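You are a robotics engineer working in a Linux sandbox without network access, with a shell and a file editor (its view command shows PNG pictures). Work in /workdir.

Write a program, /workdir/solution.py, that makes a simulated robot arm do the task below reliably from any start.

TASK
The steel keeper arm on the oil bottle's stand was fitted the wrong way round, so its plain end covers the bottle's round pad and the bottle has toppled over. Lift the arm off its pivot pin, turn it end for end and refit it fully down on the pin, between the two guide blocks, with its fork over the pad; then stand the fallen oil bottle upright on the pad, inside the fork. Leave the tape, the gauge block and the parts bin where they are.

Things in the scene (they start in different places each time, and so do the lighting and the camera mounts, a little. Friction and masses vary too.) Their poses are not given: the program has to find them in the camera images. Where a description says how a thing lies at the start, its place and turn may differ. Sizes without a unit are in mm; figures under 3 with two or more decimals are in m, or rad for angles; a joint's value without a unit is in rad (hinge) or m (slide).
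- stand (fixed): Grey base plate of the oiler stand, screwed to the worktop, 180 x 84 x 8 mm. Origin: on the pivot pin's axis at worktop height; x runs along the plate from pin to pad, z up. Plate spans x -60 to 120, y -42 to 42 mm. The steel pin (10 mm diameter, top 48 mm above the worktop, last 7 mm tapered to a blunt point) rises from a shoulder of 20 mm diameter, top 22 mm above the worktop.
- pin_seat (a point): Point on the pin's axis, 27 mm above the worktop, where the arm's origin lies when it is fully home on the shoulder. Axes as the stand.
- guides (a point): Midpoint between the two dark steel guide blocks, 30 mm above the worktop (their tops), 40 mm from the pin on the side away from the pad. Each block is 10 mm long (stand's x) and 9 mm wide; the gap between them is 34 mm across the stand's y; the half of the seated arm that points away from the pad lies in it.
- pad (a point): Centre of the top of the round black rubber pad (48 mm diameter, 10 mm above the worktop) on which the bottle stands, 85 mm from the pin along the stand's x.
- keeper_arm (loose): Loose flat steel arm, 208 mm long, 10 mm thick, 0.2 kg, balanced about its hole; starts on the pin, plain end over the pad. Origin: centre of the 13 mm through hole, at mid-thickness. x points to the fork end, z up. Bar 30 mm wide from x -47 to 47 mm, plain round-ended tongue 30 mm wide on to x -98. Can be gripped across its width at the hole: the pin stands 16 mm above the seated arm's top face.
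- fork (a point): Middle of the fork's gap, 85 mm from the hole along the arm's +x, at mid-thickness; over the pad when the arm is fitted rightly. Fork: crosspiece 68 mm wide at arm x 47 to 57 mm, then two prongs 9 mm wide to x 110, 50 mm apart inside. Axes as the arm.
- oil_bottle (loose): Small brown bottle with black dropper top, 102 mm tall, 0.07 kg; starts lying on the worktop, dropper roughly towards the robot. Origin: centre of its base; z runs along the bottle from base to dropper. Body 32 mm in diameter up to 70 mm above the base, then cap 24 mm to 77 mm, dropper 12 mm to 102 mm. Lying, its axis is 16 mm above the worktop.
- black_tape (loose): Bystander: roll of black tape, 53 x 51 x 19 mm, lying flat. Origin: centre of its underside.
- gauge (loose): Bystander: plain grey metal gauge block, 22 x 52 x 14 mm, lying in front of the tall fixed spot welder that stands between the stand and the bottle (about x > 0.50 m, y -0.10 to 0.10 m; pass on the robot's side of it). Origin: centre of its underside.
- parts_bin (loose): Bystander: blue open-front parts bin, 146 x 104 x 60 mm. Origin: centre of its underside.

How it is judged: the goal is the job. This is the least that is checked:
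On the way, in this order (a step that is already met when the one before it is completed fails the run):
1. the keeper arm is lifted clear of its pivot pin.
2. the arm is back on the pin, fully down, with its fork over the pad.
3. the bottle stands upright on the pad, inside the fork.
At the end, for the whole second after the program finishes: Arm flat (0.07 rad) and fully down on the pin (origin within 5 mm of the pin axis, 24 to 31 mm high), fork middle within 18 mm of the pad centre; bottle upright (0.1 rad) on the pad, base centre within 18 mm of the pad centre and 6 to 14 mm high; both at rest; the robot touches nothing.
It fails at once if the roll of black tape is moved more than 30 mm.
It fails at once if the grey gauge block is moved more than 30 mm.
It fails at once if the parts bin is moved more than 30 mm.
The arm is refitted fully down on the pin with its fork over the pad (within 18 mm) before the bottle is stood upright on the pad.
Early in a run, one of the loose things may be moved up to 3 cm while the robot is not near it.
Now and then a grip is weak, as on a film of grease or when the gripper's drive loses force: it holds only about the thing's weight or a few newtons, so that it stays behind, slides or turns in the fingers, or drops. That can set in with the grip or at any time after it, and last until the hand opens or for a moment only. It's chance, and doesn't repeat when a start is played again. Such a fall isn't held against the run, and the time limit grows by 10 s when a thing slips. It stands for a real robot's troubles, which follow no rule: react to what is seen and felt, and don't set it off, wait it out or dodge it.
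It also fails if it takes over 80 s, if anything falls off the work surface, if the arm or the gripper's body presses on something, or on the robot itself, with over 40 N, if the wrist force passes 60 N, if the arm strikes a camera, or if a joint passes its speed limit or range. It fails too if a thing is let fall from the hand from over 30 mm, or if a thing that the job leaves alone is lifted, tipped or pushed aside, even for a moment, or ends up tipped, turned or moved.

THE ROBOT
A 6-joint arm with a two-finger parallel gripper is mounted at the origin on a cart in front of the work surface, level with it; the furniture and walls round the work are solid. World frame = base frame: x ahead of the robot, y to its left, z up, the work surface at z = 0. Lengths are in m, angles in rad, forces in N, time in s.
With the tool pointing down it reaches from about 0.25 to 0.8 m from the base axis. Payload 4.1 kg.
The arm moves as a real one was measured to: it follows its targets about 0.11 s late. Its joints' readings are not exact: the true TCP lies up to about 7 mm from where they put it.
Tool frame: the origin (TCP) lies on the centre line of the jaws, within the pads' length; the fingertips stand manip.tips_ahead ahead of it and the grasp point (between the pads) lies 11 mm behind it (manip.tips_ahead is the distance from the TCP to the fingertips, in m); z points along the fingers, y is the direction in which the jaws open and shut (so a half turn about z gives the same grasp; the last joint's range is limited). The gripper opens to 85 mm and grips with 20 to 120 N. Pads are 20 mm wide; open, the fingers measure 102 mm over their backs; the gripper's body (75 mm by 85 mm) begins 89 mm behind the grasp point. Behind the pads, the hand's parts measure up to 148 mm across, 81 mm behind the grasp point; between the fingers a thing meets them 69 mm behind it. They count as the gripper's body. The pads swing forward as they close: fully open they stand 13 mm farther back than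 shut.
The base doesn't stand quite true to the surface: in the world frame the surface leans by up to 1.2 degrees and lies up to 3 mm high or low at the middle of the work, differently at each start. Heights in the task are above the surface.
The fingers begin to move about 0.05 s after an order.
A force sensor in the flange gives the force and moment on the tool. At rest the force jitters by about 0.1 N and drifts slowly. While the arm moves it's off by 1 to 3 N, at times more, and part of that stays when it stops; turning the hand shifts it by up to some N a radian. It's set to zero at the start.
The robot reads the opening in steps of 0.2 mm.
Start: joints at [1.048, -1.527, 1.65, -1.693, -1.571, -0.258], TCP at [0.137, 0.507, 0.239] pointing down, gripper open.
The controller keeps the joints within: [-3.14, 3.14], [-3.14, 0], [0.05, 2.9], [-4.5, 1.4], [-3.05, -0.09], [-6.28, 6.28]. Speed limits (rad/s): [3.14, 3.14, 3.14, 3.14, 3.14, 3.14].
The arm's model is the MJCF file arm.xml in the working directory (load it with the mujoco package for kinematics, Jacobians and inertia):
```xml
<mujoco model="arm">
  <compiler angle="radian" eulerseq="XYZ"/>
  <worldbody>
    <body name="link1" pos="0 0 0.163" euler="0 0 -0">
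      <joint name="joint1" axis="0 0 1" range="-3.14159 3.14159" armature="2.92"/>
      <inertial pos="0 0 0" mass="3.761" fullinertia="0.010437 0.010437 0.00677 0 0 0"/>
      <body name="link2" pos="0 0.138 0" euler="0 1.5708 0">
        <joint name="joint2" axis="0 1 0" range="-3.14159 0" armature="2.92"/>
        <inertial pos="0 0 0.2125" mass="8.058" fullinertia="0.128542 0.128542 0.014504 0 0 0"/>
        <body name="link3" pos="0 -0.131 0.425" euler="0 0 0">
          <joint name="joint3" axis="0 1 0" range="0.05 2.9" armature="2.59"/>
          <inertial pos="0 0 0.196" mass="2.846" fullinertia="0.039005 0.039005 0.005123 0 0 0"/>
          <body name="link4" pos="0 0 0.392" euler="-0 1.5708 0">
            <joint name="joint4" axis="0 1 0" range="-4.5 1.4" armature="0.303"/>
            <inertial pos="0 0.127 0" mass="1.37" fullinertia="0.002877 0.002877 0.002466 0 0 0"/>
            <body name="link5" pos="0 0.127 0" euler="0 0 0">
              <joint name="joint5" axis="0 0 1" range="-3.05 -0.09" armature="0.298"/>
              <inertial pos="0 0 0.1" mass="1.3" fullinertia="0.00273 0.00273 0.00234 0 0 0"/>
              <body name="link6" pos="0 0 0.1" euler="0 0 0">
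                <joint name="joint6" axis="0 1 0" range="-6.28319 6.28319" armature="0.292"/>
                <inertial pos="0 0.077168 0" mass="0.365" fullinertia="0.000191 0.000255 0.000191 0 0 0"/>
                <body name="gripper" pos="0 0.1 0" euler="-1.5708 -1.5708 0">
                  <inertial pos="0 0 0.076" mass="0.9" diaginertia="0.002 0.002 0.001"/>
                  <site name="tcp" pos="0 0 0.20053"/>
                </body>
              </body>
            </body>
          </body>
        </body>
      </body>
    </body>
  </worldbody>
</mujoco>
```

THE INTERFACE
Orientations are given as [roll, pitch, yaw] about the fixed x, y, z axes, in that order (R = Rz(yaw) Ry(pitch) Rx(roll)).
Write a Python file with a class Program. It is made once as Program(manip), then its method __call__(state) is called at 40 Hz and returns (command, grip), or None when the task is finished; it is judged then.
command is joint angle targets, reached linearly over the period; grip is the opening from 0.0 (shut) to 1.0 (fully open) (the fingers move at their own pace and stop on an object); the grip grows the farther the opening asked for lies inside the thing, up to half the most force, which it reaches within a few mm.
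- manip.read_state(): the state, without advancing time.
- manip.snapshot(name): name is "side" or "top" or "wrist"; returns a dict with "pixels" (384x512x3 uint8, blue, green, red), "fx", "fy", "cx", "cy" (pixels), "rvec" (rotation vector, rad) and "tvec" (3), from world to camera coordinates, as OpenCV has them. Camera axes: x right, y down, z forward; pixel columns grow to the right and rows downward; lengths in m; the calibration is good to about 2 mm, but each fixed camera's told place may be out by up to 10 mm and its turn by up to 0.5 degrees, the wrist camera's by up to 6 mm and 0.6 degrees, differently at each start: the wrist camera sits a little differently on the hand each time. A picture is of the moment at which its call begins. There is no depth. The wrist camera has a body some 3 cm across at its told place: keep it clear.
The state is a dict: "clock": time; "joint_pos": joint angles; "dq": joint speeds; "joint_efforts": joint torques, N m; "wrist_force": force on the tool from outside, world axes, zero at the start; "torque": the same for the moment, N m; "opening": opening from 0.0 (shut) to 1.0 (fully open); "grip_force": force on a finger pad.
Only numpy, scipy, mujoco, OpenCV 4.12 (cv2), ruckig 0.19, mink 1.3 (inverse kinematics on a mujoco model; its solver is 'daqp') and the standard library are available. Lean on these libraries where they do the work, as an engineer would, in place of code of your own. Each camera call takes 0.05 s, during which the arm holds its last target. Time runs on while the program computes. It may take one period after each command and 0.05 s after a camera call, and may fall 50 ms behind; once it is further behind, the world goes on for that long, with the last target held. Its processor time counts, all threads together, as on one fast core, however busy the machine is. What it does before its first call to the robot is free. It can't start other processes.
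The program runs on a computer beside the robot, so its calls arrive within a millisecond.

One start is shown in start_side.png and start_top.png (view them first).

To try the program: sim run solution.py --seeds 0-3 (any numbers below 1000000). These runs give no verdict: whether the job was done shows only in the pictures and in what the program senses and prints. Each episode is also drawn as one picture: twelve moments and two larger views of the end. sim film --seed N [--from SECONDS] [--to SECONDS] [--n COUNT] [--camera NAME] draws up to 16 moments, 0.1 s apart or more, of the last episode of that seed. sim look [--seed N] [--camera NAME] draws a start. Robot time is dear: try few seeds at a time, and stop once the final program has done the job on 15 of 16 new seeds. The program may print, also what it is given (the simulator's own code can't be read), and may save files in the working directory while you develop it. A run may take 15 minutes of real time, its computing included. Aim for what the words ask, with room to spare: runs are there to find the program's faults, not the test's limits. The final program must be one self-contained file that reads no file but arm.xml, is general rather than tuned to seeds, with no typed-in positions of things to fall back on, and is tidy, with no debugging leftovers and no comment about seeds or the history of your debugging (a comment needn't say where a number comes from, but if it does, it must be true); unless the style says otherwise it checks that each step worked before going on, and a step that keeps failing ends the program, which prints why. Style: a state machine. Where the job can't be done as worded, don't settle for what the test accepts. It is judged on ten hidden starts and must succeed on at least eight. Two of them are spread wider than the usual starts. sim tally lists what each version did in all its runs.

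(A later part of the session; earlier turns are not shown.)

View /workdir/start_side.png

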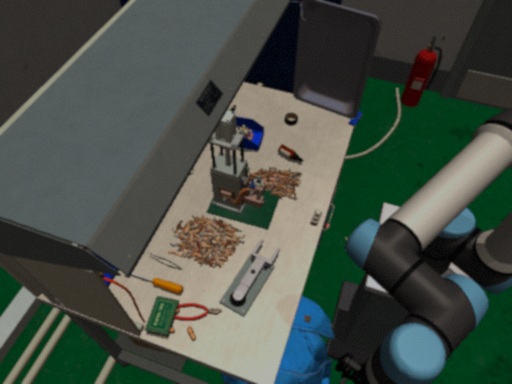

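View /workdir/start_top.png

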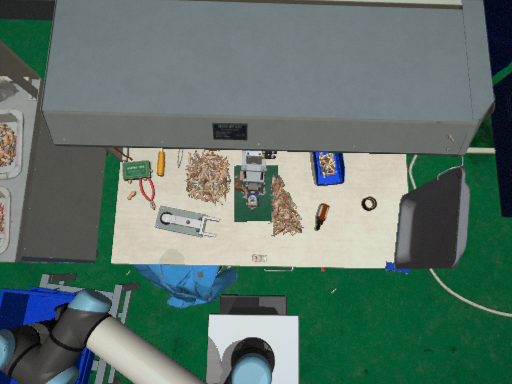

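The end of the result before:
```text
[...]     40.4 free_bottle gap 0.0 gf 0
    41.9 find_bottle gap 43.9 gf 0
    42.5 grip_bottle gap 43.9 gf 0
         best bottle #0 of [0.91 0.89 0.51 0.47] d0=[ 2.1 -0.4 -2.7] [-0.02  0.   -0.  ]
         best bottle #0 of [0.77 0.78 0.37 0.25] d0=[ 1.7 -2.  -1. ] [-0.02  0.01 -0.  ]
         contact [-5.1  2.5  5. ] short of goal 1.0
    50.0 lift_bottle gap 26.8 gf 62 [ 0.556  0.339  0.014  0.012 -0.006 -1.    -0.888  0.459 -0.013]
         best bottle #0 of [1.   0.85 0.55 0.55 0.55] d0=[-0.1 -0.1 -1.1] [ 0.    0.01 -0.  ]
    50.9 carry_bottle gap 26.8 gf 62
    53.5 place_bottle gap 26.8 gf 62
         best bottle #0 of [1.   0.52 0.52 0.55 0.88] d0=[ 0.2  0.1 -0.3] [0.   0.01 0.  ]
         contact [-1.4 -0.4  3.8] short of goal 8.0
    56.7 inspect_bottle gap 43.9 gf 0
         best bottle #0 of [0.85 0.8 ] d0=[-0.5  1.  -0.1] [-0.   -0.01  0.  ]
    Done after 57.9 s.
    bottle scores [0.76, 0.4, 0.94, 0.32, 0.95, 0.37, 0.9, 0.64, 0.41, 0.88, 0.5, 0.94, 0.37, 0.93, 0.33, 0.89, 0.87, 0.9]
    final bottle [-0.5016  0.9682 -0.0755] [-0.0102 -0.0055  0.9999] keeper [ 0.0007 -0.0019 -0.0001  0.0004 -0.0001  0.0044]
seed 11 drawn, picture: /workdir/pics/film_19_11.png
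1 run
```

```bash
cd /workdir; awk 'length>100{print FILENAME": "FNR}' solution.py; python -m pyflakes solution.py 2>&1 | head; sed -n '/^class Robot/,$p' solution.py | head -420
```

```bash
cd /workdir; sed -n '/^class Robot/,$p' solution.py | tail -n +421; wc -l solution.py
```

```text
class Robot:
    """The arm and hand. Its actions are generators that yield once per control period."""

    BUMP_FORCE = 25.0

    def __init__(self, manip):
        self.manip = manip
        self.planner = Planner()
        self.vision = Vision()
        self.state = None
        self.target = None
        self.grip = 1.0
        self.least_gap = self.least_force = -np.inf     # below these the grip has given way

    @property
    def tool(self):
        return self.planner.tool_pose(self.state["joint_pos"])

    @property
    def gap(self):
        return self.state["opening"] * FULL_OPENING

    @property
    def force(self):
        return np.array(self.state["wrist_force"])

    @property
    def grip_lost(self):
        return self.gap < self.least_gap or self.state["grip_force"] < self.least_force

    @property
    def holds_something(self):
        return self.grip == 0.0 and self.gap > 4 * MM

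    def look(self):
        """A wrist picture."""
        self.state = self.manip.read_state()
        return self.vision.wrist_view(self.manip.snapshot("wrist"), self.tool, self.gap)

    def wait(self, seconds):
        for _ in range(round(seconds / PERIOD)):
            yield

    def settle(self):
        for _ in range(24):
            yield
            if (np.abs(self.state["joint_pos"] - self.target).max() < 6e-4
                    and np.abs(self.state["dq"]).max() < 0.015):
                return

    def halt(self):
        """Stop at once, where the arm is rather than where it was told to be."""
        self.target = np.array(self.state["joint_pos"])
        yield from self.wait(0.15)

    def plan(self, waypoints, speed=0.45):
        return self.planner.plan(self.target, waypoints, speed)

    def follow(self, path):
        if path is None:
            raise StepFailed("there is no clear path for the arm")
        rest = self.force
        for index, self.target in enumerate(path):
            yield
            if np.linalg.norm(self.force - rest) > self.BUMP_FORCE:
                yield from self.halt()
                raise StepFailed("the hand bumped into something")
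            if self.grip_lost:
                yield from self.brake(path[index:])
                yield from self.settle()
                raise StepFailed("the grip gave way")
        yield from self.settle()
        if self.grip_lost:
            raise StepFailed("the grip gave way")

    def brake(self, path):
        """Come to rest smoothly along what remains of a path."""
        for progress in np.cumsum(np.linspace(0.9, 0.1, 9)):
            self.target = np.array([np.interp(progress, np.arange(len(path)), joint)
                                    for joint in path.T])
            yield

    def move(self, *waypoints, speed=0.45):
        yield from self.follow(self.plan(waypoints, speed))

    def probe(self, goal, speed, limit, rest=None):
        """Move slowly to `goal`; stop on contact and return its force, else None."""
        path = self.plan([goal], speed)
        if path is None:
            raise StepFailed("there is no clear path for the arm")
        rest = self.force if rest is None else rest
        for self.target in itertools.chain(path, [path[-1]] * 6):
            yield
            contact = self.force - rest
            if self.grip_lost:
                yield from self.halt()
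                raise StepFailed("the grip gave way")
            if np.linalg.norm(contact) > limit:
                yield from self.halt()
                return contact
        return None

    def set_gap(self, gap):
        self.grip = gap / FULL_OPENING
        self.watch_grip(False)

    def watch_grip(self, gap=True, force=False):
        """From now on, stop any move if the jaws close further or their force sags."""
        self.least_gap = self.gap - 5 * MM if gap else -np.inf
        self.least_force = 0.5 * self.state["grip_force"] if force else -np.inf

    def fingers_still(self):
        yield from self.wait(0.15)
        recent = []
        while len(recent) < 60 and (len(recent) < 5 or np.ptp(recent[-5:]) > 0.3 * MM):
            recent.append(self.gap)
            yield

    def open(self, gap):
        self.set_gap(gap)
        yield from self.fingers_still()

    def grasp(self, width):
        self.grip = 0.0
        yield from self.fingers_still()
        if not -8 * MM < self.gap - width < 3 * MM:    # a firm grip reads a few mm under
            raise StepFailed(f"the jaws closed to {self.gap / MM:.0f} mm, not {width / MM:.0f}")
        self.watch_grip()


# ---------------------------------------------------------------- the task

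SEATED = pose((0, 0, SEAT_HEIGHT))
REVERSED = pose((0, 0, SEAT_HEIGHT), yaw=np.pi)
KEEPER_GRASP = pose((0, 0, -4 * MM), roll=np.pi)    # the tool in the keeper's frame
KEEPER_LIFT = 46 * MM           # leaves the keeper's underside 20 mm above the pin
KEEPER_SWEEP = 115 * MM
KEEPER_JAWS = 48 * MM
BOTTLE_JAWS = 44 * MM
BOTTLE_GRIP_HEIGHT = 47 * MM    # above its base; keeps the fingertips above the fork
BOTTLE_LIFT = 60 * MM
VIEW_HEIGHT = 0.10
CARRY_HEIGHT = 0.115
WELDER_FRONT = 0.50
LANE_X = 0.42                   # the hand's way past the welder, on the robot's side of it
LANE_YAW = -0.3                 # a bottle carried so would roll away from the worktop's edge
CREEP = 0.010                   # speed at which a contact is met
MIN_SUPPORT = 0.6
MAX_FAILURES = 4


def bottle_grasp(bottle, outward, slant, flipped):
    """The tool pose that grips the bottle from `outward`, at `slant` to its axis.

    The hand leans toward the dropper, so that it is still above the worktop once the
    bottle has been stood up. The camera is on the base's side unless `flipped`.
    """
    axis, c, s = bottle[:3, 2], np.cos(slant), np.sin(slant)
    z = -c * axis - s * outward
    x = (c * outward - s * axis) * (-1 if flipped else 1)
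    y = np.cross(z, x)
    # The pads' lowest corners reach 10 mm past the axis; less if one finger is the lower.
    corner = 7 * MM * s + 10 * MM * abs(c)
    depth = 10 * MM - 20 * MM * abs(y[2])
    T = np.eye(4)
    T[:3, :3] = np.c_[x, y, z]
    T[:3, 3] = bottle[:3, 3] + BOTTLE_GRIP_HEIGHT * axis + (corner - depth) * outward
    return T


def backed_off(T, distance):
    return T @ pose((0, 0, -distance))


def at_height(T, height):
    return shifted(T, (height - T[2, 3]) * UP)


def is_upright(bottle):
    return bottle[2, 2] > 0.85


class Program:
    """Each state is a generator method that returns the next state's name (None: done).

    A state whose check fails raises StepFailed and the machine goes to ON_FAILURE[state].
    """

    ON_FAILURE = {
        "survey": "survey", "calibrate": "survey",
        "grip_keeper": "free_keeper", "lift_keeper": "free_keeper",
        "turn_keeper": "free_keeper", "seat_keeper": "lift_keeper",
        "free_keeper": "free_keeper", "inspect_keeper": "find_keeper",
        "find_keeper": "find_keeper",
        "find_bottle": "clear_view", "clear_view": "find_bottle",
        "grip_bottle": "free_bottle", "lift_bottle": "free_bottle",
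        "carry_bottle": "feel_bottle", "place_bottle": "feel_bottle",
        "feel_bottle": "free_bottle", "relay_bottle": "free_bottle",
        "free_bottle": "free_bottle",
        "inspect_bottle": "find_bottle"}

    def __init__(self, manip):
        self.manip = manip
        self.robot = Robot(manip)
        self.vision = self.robot.vision
        self.stand = self.keeper = self.bottle = None     # poses in the world
        self.in_hand = None                               # pose of the held thing in the tool
        self.first_found = None                           # where the bottle's middle lay
        self.machine = self.run()

    def __call__(self, state):
        self.robot.state = state
        if self.robot.target is None:
            self.robot.target = np.array(state["joint_pos"])
        if next(self.machine, "finished") == "finished":
            return None
        return self.robot.target, self.robot.grip

    def run(self):
        state, failures = "survey", dict.fromkeys(self.ON_FAILURE, 0)
        while state is not None:
            try:
                state = yield from getattr(self, state)()
            except StepFailed as reason:
                failures[state] += 1
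                print(f"{self.robot.state['clock']:.1f} s: {state} failed: {reason}")
                if failures[state] >= MAX_FAILURES:
                    print(f"Giving up: {state} failed {MAX_FAILURES} times.")
                    return
                state = self.ON_FAILURE[state]
                yield
        print(f"Done after {self.robot.state['clock']:.1f} s.")

    # ---- the stand

    @property
    def stand_yaw(self):
        return heading(self.stand[:3, 0])

    @property
    def fixture(self):
        return {"stand": self.stand, "keeper": self.keeper}

    def over_pin(self, yaw, height=VIEW_HEIGHT):
        return downward(self.stand[:3, 3] + height * UP, yaw)

    def survey(self):
        """Find the stand, with the keeper reversed on it, in the top camera."""
        self.robot.look()
        self.robot.planner.place_camera(self.vision.mount)
        (x0, x1), (_, y1) = WORKTOP
        places = grid_poses(np.arange(x0, x1, 0.005), np.arange(0.0, y1, 0.005), [0.0],
                             np.arange(0, 2 * np.pi, 0.1))
        score, self.stand = self.vision.search_outlines(
            View(self.manip.snapshot("top")), {"stand": np.eye(4), "keeper": REVERSED},
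            places, blur=1.0)[0]
        yield
        if score < 0.25:
            raise StepFailed("the top camera does not show the stand")
        return "calibrate"

    def calibrate(self):
        """View the stand from three turns of the hand; fit it and the camera mount together."""
        robot, views = self.robot, []
        robot.set_gap(FULL_OPENING)
        yield from robot.move(self.over_pin(self.stand_yaw, 0.11))
        views.append(robot.look())
        x, y = self.stand[:2, 3]
        places = grid_poses(span(x, 0.044, 0.002), span(y, 0.044, 0.002), [0.0],
                             span(self.stand_yaw, 0.18, 0.03))
        self.stand = self.vision.search_outlines(
            views[0], {"stand": np.eye(4), "keeper": REVERSED}, places, blur=2.0)[0][1]
        for turn, height in ((np.pi / 2, 0.10), (np.pi, 0.08)):
            yield from robot.move(self.over_pin(self.stand_yaw + turn, height))
            views.append(robot.look())
        loose = spread(0.01, (0.006, 0.006, 0.1))
        stand = Estimate("stand", self.stand, loose)
        keeper = Estimate("keeper", self.stand @ REVERSED, loose)
        self.vision.fit(views, [stand, keeper], calibrate=True,
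                        reaches=(16, 13, 10, 8, 6, 4, 3, 2, 2))
        error = self.vision.mount_height_error(views, self.manip.tips_ahead - OPEN_TIPS_SETBACK)
        if stand.support < MIN_SUPPORT or not abs(error) < 0.012:
            raise StepFailed("the wrist pictures do not fit the stand")
        self.vision.mount[2, 3] += error
        self.stand, self.keeper = (shifted(e.pose, -error * UP) for e in (stand, keeper))
        return "grip_keeper" if keeper.support > MIN_SUPPORT else "find_keeper"

    # ---- the keeper arm

    def grip_keeper(self):
        robot = self.robot
        grasp = self.keeper @ KEEPER_GRASP
        robot.set_gap(KEEPER_JAWS)
        # Off the pin, the keeper may lie beside the pin or a guide: feel the way past those.
        on_pin = np.linalg.norm(offset(self.stand @ SEATED, self.keeper)[:3]) < 4 * MM
        felt = 0.012 if on_pin else 0.04
        yield from robot.move(backed_off(grasp, 0.055), backed_off(grasp, felt), speed=0.2)
        if (yield from robot.probe(grasp, 1.8 * CREEP, limit=6.0)) is not None:
            yield from robot.move(backed_off(robot.tool, 3 * MM))
        yield from robot.grasp(KEEPER_WIDTH)
        self.in_hand = np.linalg.inv(robot.tool) @ self.keeper
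        return "lift_keeper"

    def measure_held_keeper(self, view):
        """Update the keeper's pose in the hand, whether or not it has slipped there."""
        slides = grid(span(0.0, 0.04, 0.0015), [0.0], span(0.0, 0.009, 0.003))
        slips = [(view.tool @ pose(roll=np.pi, pitch=pitch), slides @ view.tool[:3, :3].T)
                 for pitch in span(0.0, 0.7, 0.07)]
        found = self.vision.search_outlines(view, {"keeper": np.eye(4)}, slips, blur=1.5)
        firm = spread((3 * MM, 1 * MM, 0.7 * MM), (0.005, 0.005, 0.02))
        slipped = spread((5 * MM, 1 * MM, 5 * MM), (0.01, 0.1, 0.02))
        keeper = self.vision.best_fit(
            [view], [Estimate("keeper", view.tool @ self.in_hand, firm)]
            + [Estimate("keeper", T, slipped) for _, T in found[:2]], {"stand": self.stand})
        if keeper.support < 0.4:
            raise StepFailed("the keeper is not seen in the hand")
        self.keeper, self.in_hand = keeper.pose, np.linalg.inv(view.tool) @ keeper.pose
        moved = offset(np.linalg.inv(KEEPER_GRASP), self.in_hand)
        if abs(moved[0]) > 0.018 or abs(moved[4]) > 0.45:
            raise StepFailed("the keeper has slipped too far in the fingers")

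    def carry_keeper_to(self, keeper):
        return keeper @ np.linalg.inv(self.in_hand)

    def lift_keeper(self):
        robot = self.robot
        if robot.grip_lost:
            return "free_keeper"
        rise = self.stand[2, 3] + SEAT_HEIGHT + KEEPER_LIFT - (robot.tool @ self.in_hand)[2, 3]
        yield from robot.move(shifted(robot.tool, max(rise, 0.01) * UP), speed=0.08)
        self.measure_held_keeper(robot.look())
        if self.keeper[2, 3] - self.stand[2, 3] < PIN_HEIGHT + KEEPER_THICKNESS / 2 + 8 * MM:
            raise StepFailed("the keeper did not come up clear of the pin")
        return "turn_keeper"

    def turning_shift(self):
        """The smallest shift from the pin that lets the keeper swing clear of the furniture."""
        centre = self.stand[:2, 3].copy()
        for low, high, mask in KEEP_OUT:
            if mask == FURNITURE and low[2] < CARRY_HEIGHT:
                away = centre - np.clip(centre, low[:2], high[:2])
                distance = np.linalg.norm(away) + 1e-9
                centre += away / distance * max(0.0, KEEPER_SWEEP - distance)
        return np.r_[centre - self.stand[:2, 3], 0.0]

    def turn_keeper(self):
        robot = self.robot
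        goal = self.carry_keeper_to(self.stand @ pose((0, 0, SEAT_HEIGHT + KEEPER_LIFT)))
        shift = self.turning_shift()
        if np.linalg.norm(shift) > 2 * MM:
            yield from robot.move(shifted(robot.tool, shift))
            yield from robot.move(shifted(goal, shift))
        yield from robot.move(goal)
        return "seat_keeper"

    def refit_stand(self, view, others):
        """Re-measure the stand from the arm's present posture, whose errors differ."""
        stand = Estimate("stand", self.stand, spread((3 * MM, 3 * MM, 0.5 * MM), 0.003))
        self.vision.fit([view], [stand], others)
        if stand.support > MIN_SUPPORT:
            self.stand = stand.pose

    def seat_keeper(self):
        """Line the hole up with the pin by sight, then lower it by feel."""
        robot = self.robot
        view = robot.look()
        self.measure_held_keeper(view)
        self.refit_stand(view, {"keeper": self.keeper})
        home = self.carry_keeper_to(self.stand @ SEATED)
        axis = self.stand[:3, 2]
        above_pin = PIN_HEIGHT + KEEPER_THICKNESS / 2 - SEAT_HEIGHT + 3 * MM
        yield from robot.move(shifted(home, above_pin * axis), speed=0.1)
        rest = robot.force
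        for _ in range(6):
            contact = None
            for height, speed in ((6 * MM, 1.8 * CREEP), (-4 * MM, CREEP)):
                goal = shifted(home, height * axis)
                if contact is None and goal[2, 3] < robot.tool[2, 3]:
                    contact = yield from robot.probe(goal, speed, 6.0, rest)
            if contact is None or robot.tool[2, 3] < home[2, 3] + 5.5 * MM:
                yield from robot.open(KEEPER_JAWS)
                return "inspect_keeper"
            sideways = contact * [1, 1, 0]
            if np.linalg.norm(sideways) < 0.25 * np.linalg.norm(contact):
                break
            give = 0.7 * MM * sideways / np.linalg.norm(sideways)
            home = shifted(home, give)
            yield from robot.move(shifted(robot.tool, give + 1 * MM * UP))
        raise StepFailed("the keeper does not go down on the pin")

    def set_down(self, lowest, jaws):
        """Lower whatever is still held until it rests on something, and let it go."""
        robot = self.robot
        robot.watch_grip(False)
        if robot.grip > 0:
            return
        yield from robot.fingers_still()
        if robot.holds_something:
            floor = at_height(robot.tool, self.stand[2, 3] + lowest)
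            yield from robot.probe(floor, 2 * CREEP, limit=5.0)
        yield from robot.open(np.clip(robot.gap + 0.012, jaws, FULL_OPENING))

    def free_keeper(self):
        yield from self.set_down(0.015, KEEPER_JAWS)
        return "inspect_keeper"

    def locate_keeper(self, views, anywhere):
        """The keeper's best fit: on the pin at any heading, or also lying round it."""
        x, y, z = self.stand[:3, 3]
        reach, heights = (0.1, (0.01, 0.022, 0.034)) if anywhere else (0.004, (0.027, 0.035))
        places = grid_poses(span(x, reach, 0.004), span(y, reach, 0.004), z + np.array(heights),
                             np.arange(0, 2 * np.pi, 0.07))
        found = self.vision.search_outlines(views[-1], {"keeper": np.eye(4)}, places, blur=2.5)
        loose = spread(0.01, (0.015, 0.1, 0.1))
        starts = [Estimate("keeper", T, loose) for _, T in found[:6 if anywhere else 2]]
        for start in starts:
            self.vision.fit(views, [start], {"stand": self.stand}, reaches=(14, 12, 10, 8))
        return self.vision.best_fit(views, starts, {"stand": self.stand})

    def keeper_is_seated(self):
```

```text
        error = offset(self.stand @ SEATED, self.keeper)
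        return (np.linalg.norm(error[:2]) < 3.5 * MM and -6 * MM < error[2] < 3 * MM
                and np.linalg.norm(error[3:5]) < 0.05 and abs(error[5]) < 0.1)

    def inspect_keeper(self):
        robot = self.robot
        yield from robot.move(at_height(robot.tool, self.stand[2, 3] + 0.08),
                              self.over_pin(heading(robot.tool[:3, 0])), speed=0.25)
        keeper = Estimate("keeper", self.stand @ SEATED, spread(4 * MM, (0.015, 0.015, 0.05)))
        self.vision.fit([robot.look()], [keeper], {"stand": self.stand})
        self.keeper = keeper.pose
        if keeper.support < 0.65 or not self.keeper_is_seated():
            raise StepFailed("the keeper is not seen seated with its fork over the pad")
        return "find_bottle"

    def find_keeper(self):
        """Measure the keeper from two sides, wherever it has come to rest."""
        robot = self.robot
        views = [robot.look()]
        robot.set_gap(FULL_OPENING)
        yaw = wrapped(heading(robot.tool[:3, 0]), KEEPER_YAW_CENTRE)
        yield from robot.move(self.over_pin(yaw + (1.0 if yaw < np.pi else -1.0), 0.14))
        views.append(robot.look())
        keeper = self.locate_keeper(views, anywhere=False)
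        if keeper.support < 0.8:
            keeper = max(keeper, self.locate_keeper(views, anywhere=True),
                         key=lambda estimate: estimate.support)
        if keeper.support < MIN_SUPPORT:
            raise StepFailed("the keeper is not to be seen near the stand")
        self.keeper = keeper.pose
        return "find_bottle" if self.keeper_is_seated() else "grip_keeper"

    # ---- the bottle

    def bottle_sightings(self, view, xs, ys, turn_step):
        """The best (score, pose) of the bottle lying and of it standing, the better first."""
        lying = grid_poses(xs, ys, [BOTTLE_RADIUS], np.arange(0, 2 * np.pi, turn_step), np.pi / 2)
        standing = grid_poses(xs, ys, [PAD[2] / 2])
        return sorted((self.vision.search_bottle(view, poses)[0] for poses in (lying, standing)),
                      key=lambda entry: -entry[0])

    def find_bottle(self):
        """Find the bottle roughly, anywhere on the worktop."""
        self.robot.planner.yaw_centre = BOTTLE_YAW_CENTRE
        xs, ys = (np.arange(*limits, 0.005) for limits in WORKTOP)
        sightings = []
        for view in (View(self.manip.snapshot("top")), self.robot.look()):
            sightings += self.bottle_sightings(view, xs, ys, 0.2)
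            score, self.bottle = max(sightings, key=lambda entry: entry[0])
            yield
            if score > 0.72:
                break
        if score < 0.6:
            raise StepFailed("no camera shows the bottle")
        return "grip_bottle"

    def clear_view(self):
        """Take the hand somewhere else, in case it hides the bottle."""
        side = -1 if self.robot.tool[1, 3] > 0 else 1
        goal = downward((LANE_X, 0.25 * side, 0.2), 0.0)
        yield from self.robot.follow(self.route(goal))
        return "find_bottle"

    def route(self, goal, height=CARRY_HEIGHT, speed=0.45):
        """A path to `goal` that rises first and passes on the robot's side of the welder."""
        tool = self.robot.tool
        y0, y1 = tool[1, 3], goal[1, 3]
        yaw0, yaw1 = (wrapped(heading(T[:3, 0]), BOTTLE_YAW_CENTRE) for T in (tool, goal))
        lane = [downward((LANE_X, y, height), yaw0 + (yaw1 - yaw0) * (y - y0) / (y1 - y0))
                for y in np.array([-0.1, 0.1]) * np.sign(y1 - y0) if min(y0, y1) < y < max(y0, y1)]
        rise, sink = ([at_height(T, height)] if T[2, 3] < height - 0.025 else []
                      for T in (tool, goal))
        path = self.robot.plan(rise + lane + sink + [goal], speed)
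        if path is None:    # a leaning hand needs more room: travel with it pointing down
            first, last = (downward((*T[:2, 3], height), yaw)
                           for T, yaw in ((tool, yaw0), (goal, yaw1)))
            path = self.robot.plan([first] + lane + [last, goal], speed)
        return path

    def measure_bottle(self, views, reach):
        """Fit the bottle near its last known place, on the worktop or propped up higher."""
        middle = transform(self.bottle, BOTTLE_GRIP_HEIGHT * UP)
        xs, ys = (span(centre, reach + BOTTLE_GRIP_HEIGHT, 0.003) for centre in middle[:2])
        sightings = self.bottle_sightings(views[-1], xs, ys, 0.08)
        if sightings[0][0] < 0.4:
            raise StepFailed("the wrist camera does not show the bottle")
        dropped = self.first_found is not None
        starts = []
        for found in (T for score, T in sightings if score > sightings[0][0] - 0.15):
            turns = (0.03, 0.03, 1e-3) if is_upright(found) else (0.1, 0.02, 1e-3)
            starts.append(Estimate("bottle", found, spread(5 * MM, turns)))
            sight = views[-1].camera[:3, 3] - found[:3, 3]
            for rise in (0.01, 0.02, 0.032) if dropped else ():
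                starts.append(Estimate("bottle", shifted(found, sight * rise / sight[2]),
                                       spread(8 * MM, (0.2, 0.2, 1e-3))))
        bottle = self.vision.best_fit(views, starts, self.fixture)
        if bottle.support < 0.4:
            raise StepFailed("the wrist pictures do not fit the bottle")
        self.bottle = bottle.pose

    def bottle_grasps(self):
        """Grasps of the bottle, the most comfortable first."""
        axis = self.bottle[:3, 2]
        if is_upright(self.bottle):
            sides = [np.array([np.cos(a), np.sin(a), 0]) for a in (2.0, 1.2, 2.8, -2.0, -1.2)]
        else:
            sides = [UP + lean * np.cross(UP, axis) for lean in (0.0, 0.2, -0.2)]
        direct = [(0.8, False), (0.95, False), (1.1, False), (1.25, False)]
        for_relaying = [(1.57, False), (1.57, True), (1.9, True)]
        for styles in (direct, for_relaying):
            for side, (slant, flipped) in itertools.product(sides, styles):
                outward = side - (side @ axis) * axis
                yield bottle_grasp(self.bottle, outward / np.linalg.norm(outward), slant, flipped)

    def can_lift_from(self, grasp):
        return all(map(self.robot.planner.reaches, (grasp, shifted(grasp, BOTTLE_LIFT * UP))))

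    def approach(self, grasps, standoffs, path_to):
        """Go to a standoff (in the tool's frame) from the first grasp that allows it."""
        for grasp in grasps:
            for goal in (grasp @ pose(standoff) for standoff in standoffs):
                path = path_to(goal) if self.robot.planner.reaches(goal) else None
                if path is not None:
                    yield from self.robot.follow(path)
                    return grasp
        raise StepFailed("the bottle is out of reach")

    def bottle_is_placed(self):
        error = self.bottle[:3, 3] - transform(self.stand, PAD)
        return (np.linalg.norm(error[:2]) < 11 * MM and abs(error[2]) < 6 * MM
                and angle_between(self.bottle[:3, 2], self.stand[:3, 2]) < 0.1)

    def grip_bottle(self):
        """Measure the bottle from two places side by side, then grip it."""
        robot = self.robot
        usable = self.can_lift_from
        robot.set_gap(BOTTLE_JAWS)
        yield from self.approach(
            itertools.chain(filter(usable, self.bottle_grasps()), self.bottle_grasps()),
            [(-0.02, -0.08, -0.11), (-0.02, 0.08, -0.11), (0, 0, -0.09)], self.route)
        views = [robot.look()]
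        self.measure_bottle(views, 0.06)
        yield from self.approach(filter(usable, self.bottle_grasps()), [(0, 0, -0.06)],
                                 lambda goal: robot.plan([goal]))
        views.append(robot.look())
        self.measure_bottle(views, 0.02)
        if self.bottle_is_placed():
            return None
        # A dropped bottle may lie against taller things, so feel the way from farther out.
        felt = 0.022 if self.first_found is None else 0.04
        if self.first_found is None:
            self.first_found = transform(self.bottle, BOTTLE_GRIP_HEIGHT * UP)
        grasp = yield from self.approach(
            filter(usable, self.bottle_grasps()), [(0, 0, -felt)],
            lambda goal: robot.plan([backed_off(goal, 0.02), goal], speed=0.2))
        if (yield from robot.probe(grasp, 2 * CREEP, limit=5.0)) is not None:
            yield from robot.move(shifted(robot.tool, 3 * MM * UP))
        yield from robot.grasp(2 * BOTTLE_RADIUS)
        # The jaws have squared the bottle up and centred it between them.
        seen = np.linalg.inv(robot.tool) @ self.bottle
        self.in_hand = pose(seen[:3, 3] * [1, 0, 1], pitch=np.arctan2(seen[0, 2], seen[2, 2]))
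        return "lift_bottle"

    def measure_held_bottle(self, view):
        """Update the bottle's pose in the hand, whether or not it has slipped there."""
        slides = grid(span(0.0, 0.012, 0.003), [0.0], np.arange(-0.096, -0.018, 0.003))
        swings = [view.tool @ pose(pitch=pitch) for pitch in np.arange(0, 2 * np.pi, 0.1)]
        found = self.vision.search_bottle(view, [(T, slides @ T[:3, :3].T) for T in swings])
        firm = spread((1.5 * MM, 1 * MM, 2 * MM), (0.02, 0.03, 1e-3))
        slipped = spread((4 * MM, 1 * MM, 5 * MM), (0.02, 0.2, 1e-3))
        bottle = self.vision.best_fit(
            [view], [Estimate("bottle", view.tool @ self.in_hand, firm)]
            + [Estimate("bottle", T, slipped) for _, T in found[:4]], {})
        if bottle.support < 0.4:
            raise StepFailed("the bottle is not seen in the hand")
        self.bottle, self.in_hand = bottle.pose, np.linalg.inv(view.tool) @ bottle.pose

    def lift_bottle(self):
        robot = self.robot
        yield from robot.move(shifted(robot.tool, BOTTLE_LIFT * UP), speed=0.15)
        self.measure_held_bottle(robot.look())
        return "carry_bottle"

    @property
    def standing_pitch(self):
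        """The tool pitch at which the held bottle is upright."""
        return np.arctan2(-self.in_hand[0, 2], -self.in_hand[2, 2])

    @property
    def level_pitch(self):
        """The tool pitch at which the held bottle lies level, or as nearly as it can."""
        return np.clip(wrapped(2 * self.standing_pitch - np.pi) / 2, -0.8, 0.8)

    def bottle_ends(self, tool):
        return transform(tool @ self.in_hand, [(0, 0, 0), (0, 0, BOTTLE_LENGTH)])

    def carrying_pose(self, x, y, yaw, pitch):
        """The tool over (x, y), just high enough for the held bottle to clear the pin."""
        T = downward((x, y, 0), yaw, pitch)
        lowest = self.bottle_ends(T)[:, 2].min() - BOTTLE_RADIUS * np.hypot(
            *(T @ self.in_hand)[:2, 2])
        return at_height(T, self.stand[2, 3] + PIN_HEIGHT + 0.018 - min(lowest, -0.013))

    def standing_pose(self, yaw):
        """The tool pose that stands the held bottle on the pad."""
        T = downward((0, 0, 0), yaw, self.standing_pitch)
        return shifted(T, transform(self.stand, PAD) - transform(T, self.in_hand[:3, 3]))

    def carry_paths(self, yaw):
        """Paths to above the pad, the safest first.

        A bottle that falls tilted, or lies along the worktop's edge, can roll off it. So
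        it travels level and square to the edge, and is raised well back from the edge.
        """
        x, y, _ = transform(self.stand, PAD)
        over_pad = self.carrying_pose(x, y, yaw, self.standing_pitch)
        start = self.robot.tool[1, 3]
        for pitch in self.level_pitch * np.array([1.0, 0.75, 0.5]) if start < y - 0.12 else ():
            level = downward((0, 0, 0), LANE_YAW, pitch)
            lane = WELDER_FRONT - self.bottle_ends(level)[:, 0].max()
            stops = [(lane, side) for side in (-0.1, 0.1) if side > start]
            stops.append((max(x, WELDER_FRONT), max(y - 0.08, 0.15)))
            yield self.robot.plan(
                [self.carrying_pose(*stop, LANE_YAW, pitch) for stop in stops]
                + [self.carrying_pose(max(x, WELDER_FRONT), y, yaw, self.standing_pitch), over_pad],
                speed=0.28)
        yield self.route(over_pad, max(over_pad[2, 3], CARRY_HEIGHT), speed=0.28)

    def carry_bottle(self):
        """Bring the bottle upright over the pad, with the wrist out to the stand's left."""
        robot = self.robot
        for bearing in (1.9, 1.5, 2.3, 1.1, 2.7) if abs(self.standing_pitch) < 1.4 else ():
            yaw = bearing + (np.pi if self.standing_pitch < -0.2 else 0)
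            if not robot.planner.reaches(self.standing_pose(yaw)):
                continue
            paths = [path for path in self.carry_paths(yaw) if path is not None]
            if paths:
                # Pass over a path that had to be slowed for running close to a singularity.
                path = min(paths, key=lambda path: max(len(path) * PERIOD, 5.3))
                robot.watch_grip(force=True)
                yield from robot.follow(path)
                robot.watch_grip()
                return "place_bottle"
        print("The bottle cannot be stood up from this grip; laying it down again.")
        return "relay_bottle"

    def relay_bottle(self):
        """Lay the bottle where it was first found, dropper toward the robot, for a new grip."""
        robot = self.robot
        x, y, z = self.first_found
        yaw = np.arctan2(y, x) / 2 + (np.pi if self.in_hand[0, 2] > 0 else 0)
        goal = self.carrying_pose(x, y, yaw, self.level_pitch)
        height = max(goal[2, 3], self.carrying_pose(x, y, yaw, 0.0)[2, 3])
        yield from robot.follow(self.route(goal, height, speed=0.28))
        self.measure_held_bottle(robot.look())
        drop = self.bottle_ends(robot.tool)[:, 2].min() - z - 8 * MM
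        yield from robot.move(shifted(robot.tool, -max(drop, 0) * UP), speed=0.15)
        return "free_bottle"

    def place_bottle(self):
        """Line the bottle up with the pad by sight, then lower it by feel."""
        robot = self.robot
        yaw, pitch = heading(robot.tool[:3, 0]), self.standing_pitch
        view = robot.look()
        self.measure_held_bottle(view)
        if abs(self.standing_pitch - pitch) > 0.3:
            raise StepFailed("the bottle has turned in the fingers")
        self.refit_stand(view, {"keeper": self.keeper, "bottle": self.bottle})
        home = self.standing_pose(yaw)
        yield from robot.move(shifted(home, 28 * MM * UP), speed=0.15)
        rest = robot.force
        contact = yield from robot.probe(shifted(home, 6 * MM * UP), 2 * CREEP, 4.0, rest)
        if contact is None:
            yield from robot.probe(shifted(home, -7 * MM * UP), CREEP, 3.0, rest)
        if robot.tool[2, 3] > home[2, 3] + 12 * MM:
            yield from robot.move(shifted(robot.tool, 0.02 * UP))
            raise StepFailed("the bottle met something above the pad")
        yield from robot.open(BOTTLE_JAWS)
        return "inspect_bottle"

    def feel_bottle(self):
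        """After a slip: carry on if the bottle is still somewhere between the fingers."""
        robot = self.robot
        yield from robot.fingers_still()
        if not robot.holds_something:
            return "free_bottle"
        robot.watch_grip()
        self.measure_held_bottle(robot.look())
        return "carry_bottle"

    def free_bottle(self):
        robot = self.robot
        yield from self.set_down(0.015, BOTTLE_JAWS)
        for away in (backed_off(robot.tool, 0.03), robot.tool):
            path = robot.plan([away, at_height(away, max(away[2, 3], CARRY_HEIGHT))])
            if path is not None:
                yield from robot.follow(path)
                break
        return "find_bottle"

    def inspect_bottle(self):
        robot = self.robot
        robot.set_gap(FULL_OPENING)
        yield from robot.move(shifted(backed_off(robot.tool, 0.06), 0.01 * UP), speed=0.15)
        yield from robot.wait(0.3)
        pad = self.stand @ pose(PAD)
        view = robot.look()
        near = grid_poses(span(pad[0, 3], 0.012, 0.002), span(pad[1, 3], 0.012, 0.002), [pad[2, 3]])
        score, found = self.vision.search_bottle(view, near)[0]
        standing = spread((5 * MM, 5 * MM, 1 * MM), (0.015, 0.015, 1e-3))
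        bottle = self.vision.best_fit(
            [view], [Estimate("bottle", T, standing) for T in (pad, found)], self.fixture)
        self.bottle = bottle.pose
        if score < 0.4 or bottle.support < 0.5 or not self.bottle_is_placed():
            raise StepFailed("the bottle is not seen standing on the pad")
        return None
1398 solution.py
```

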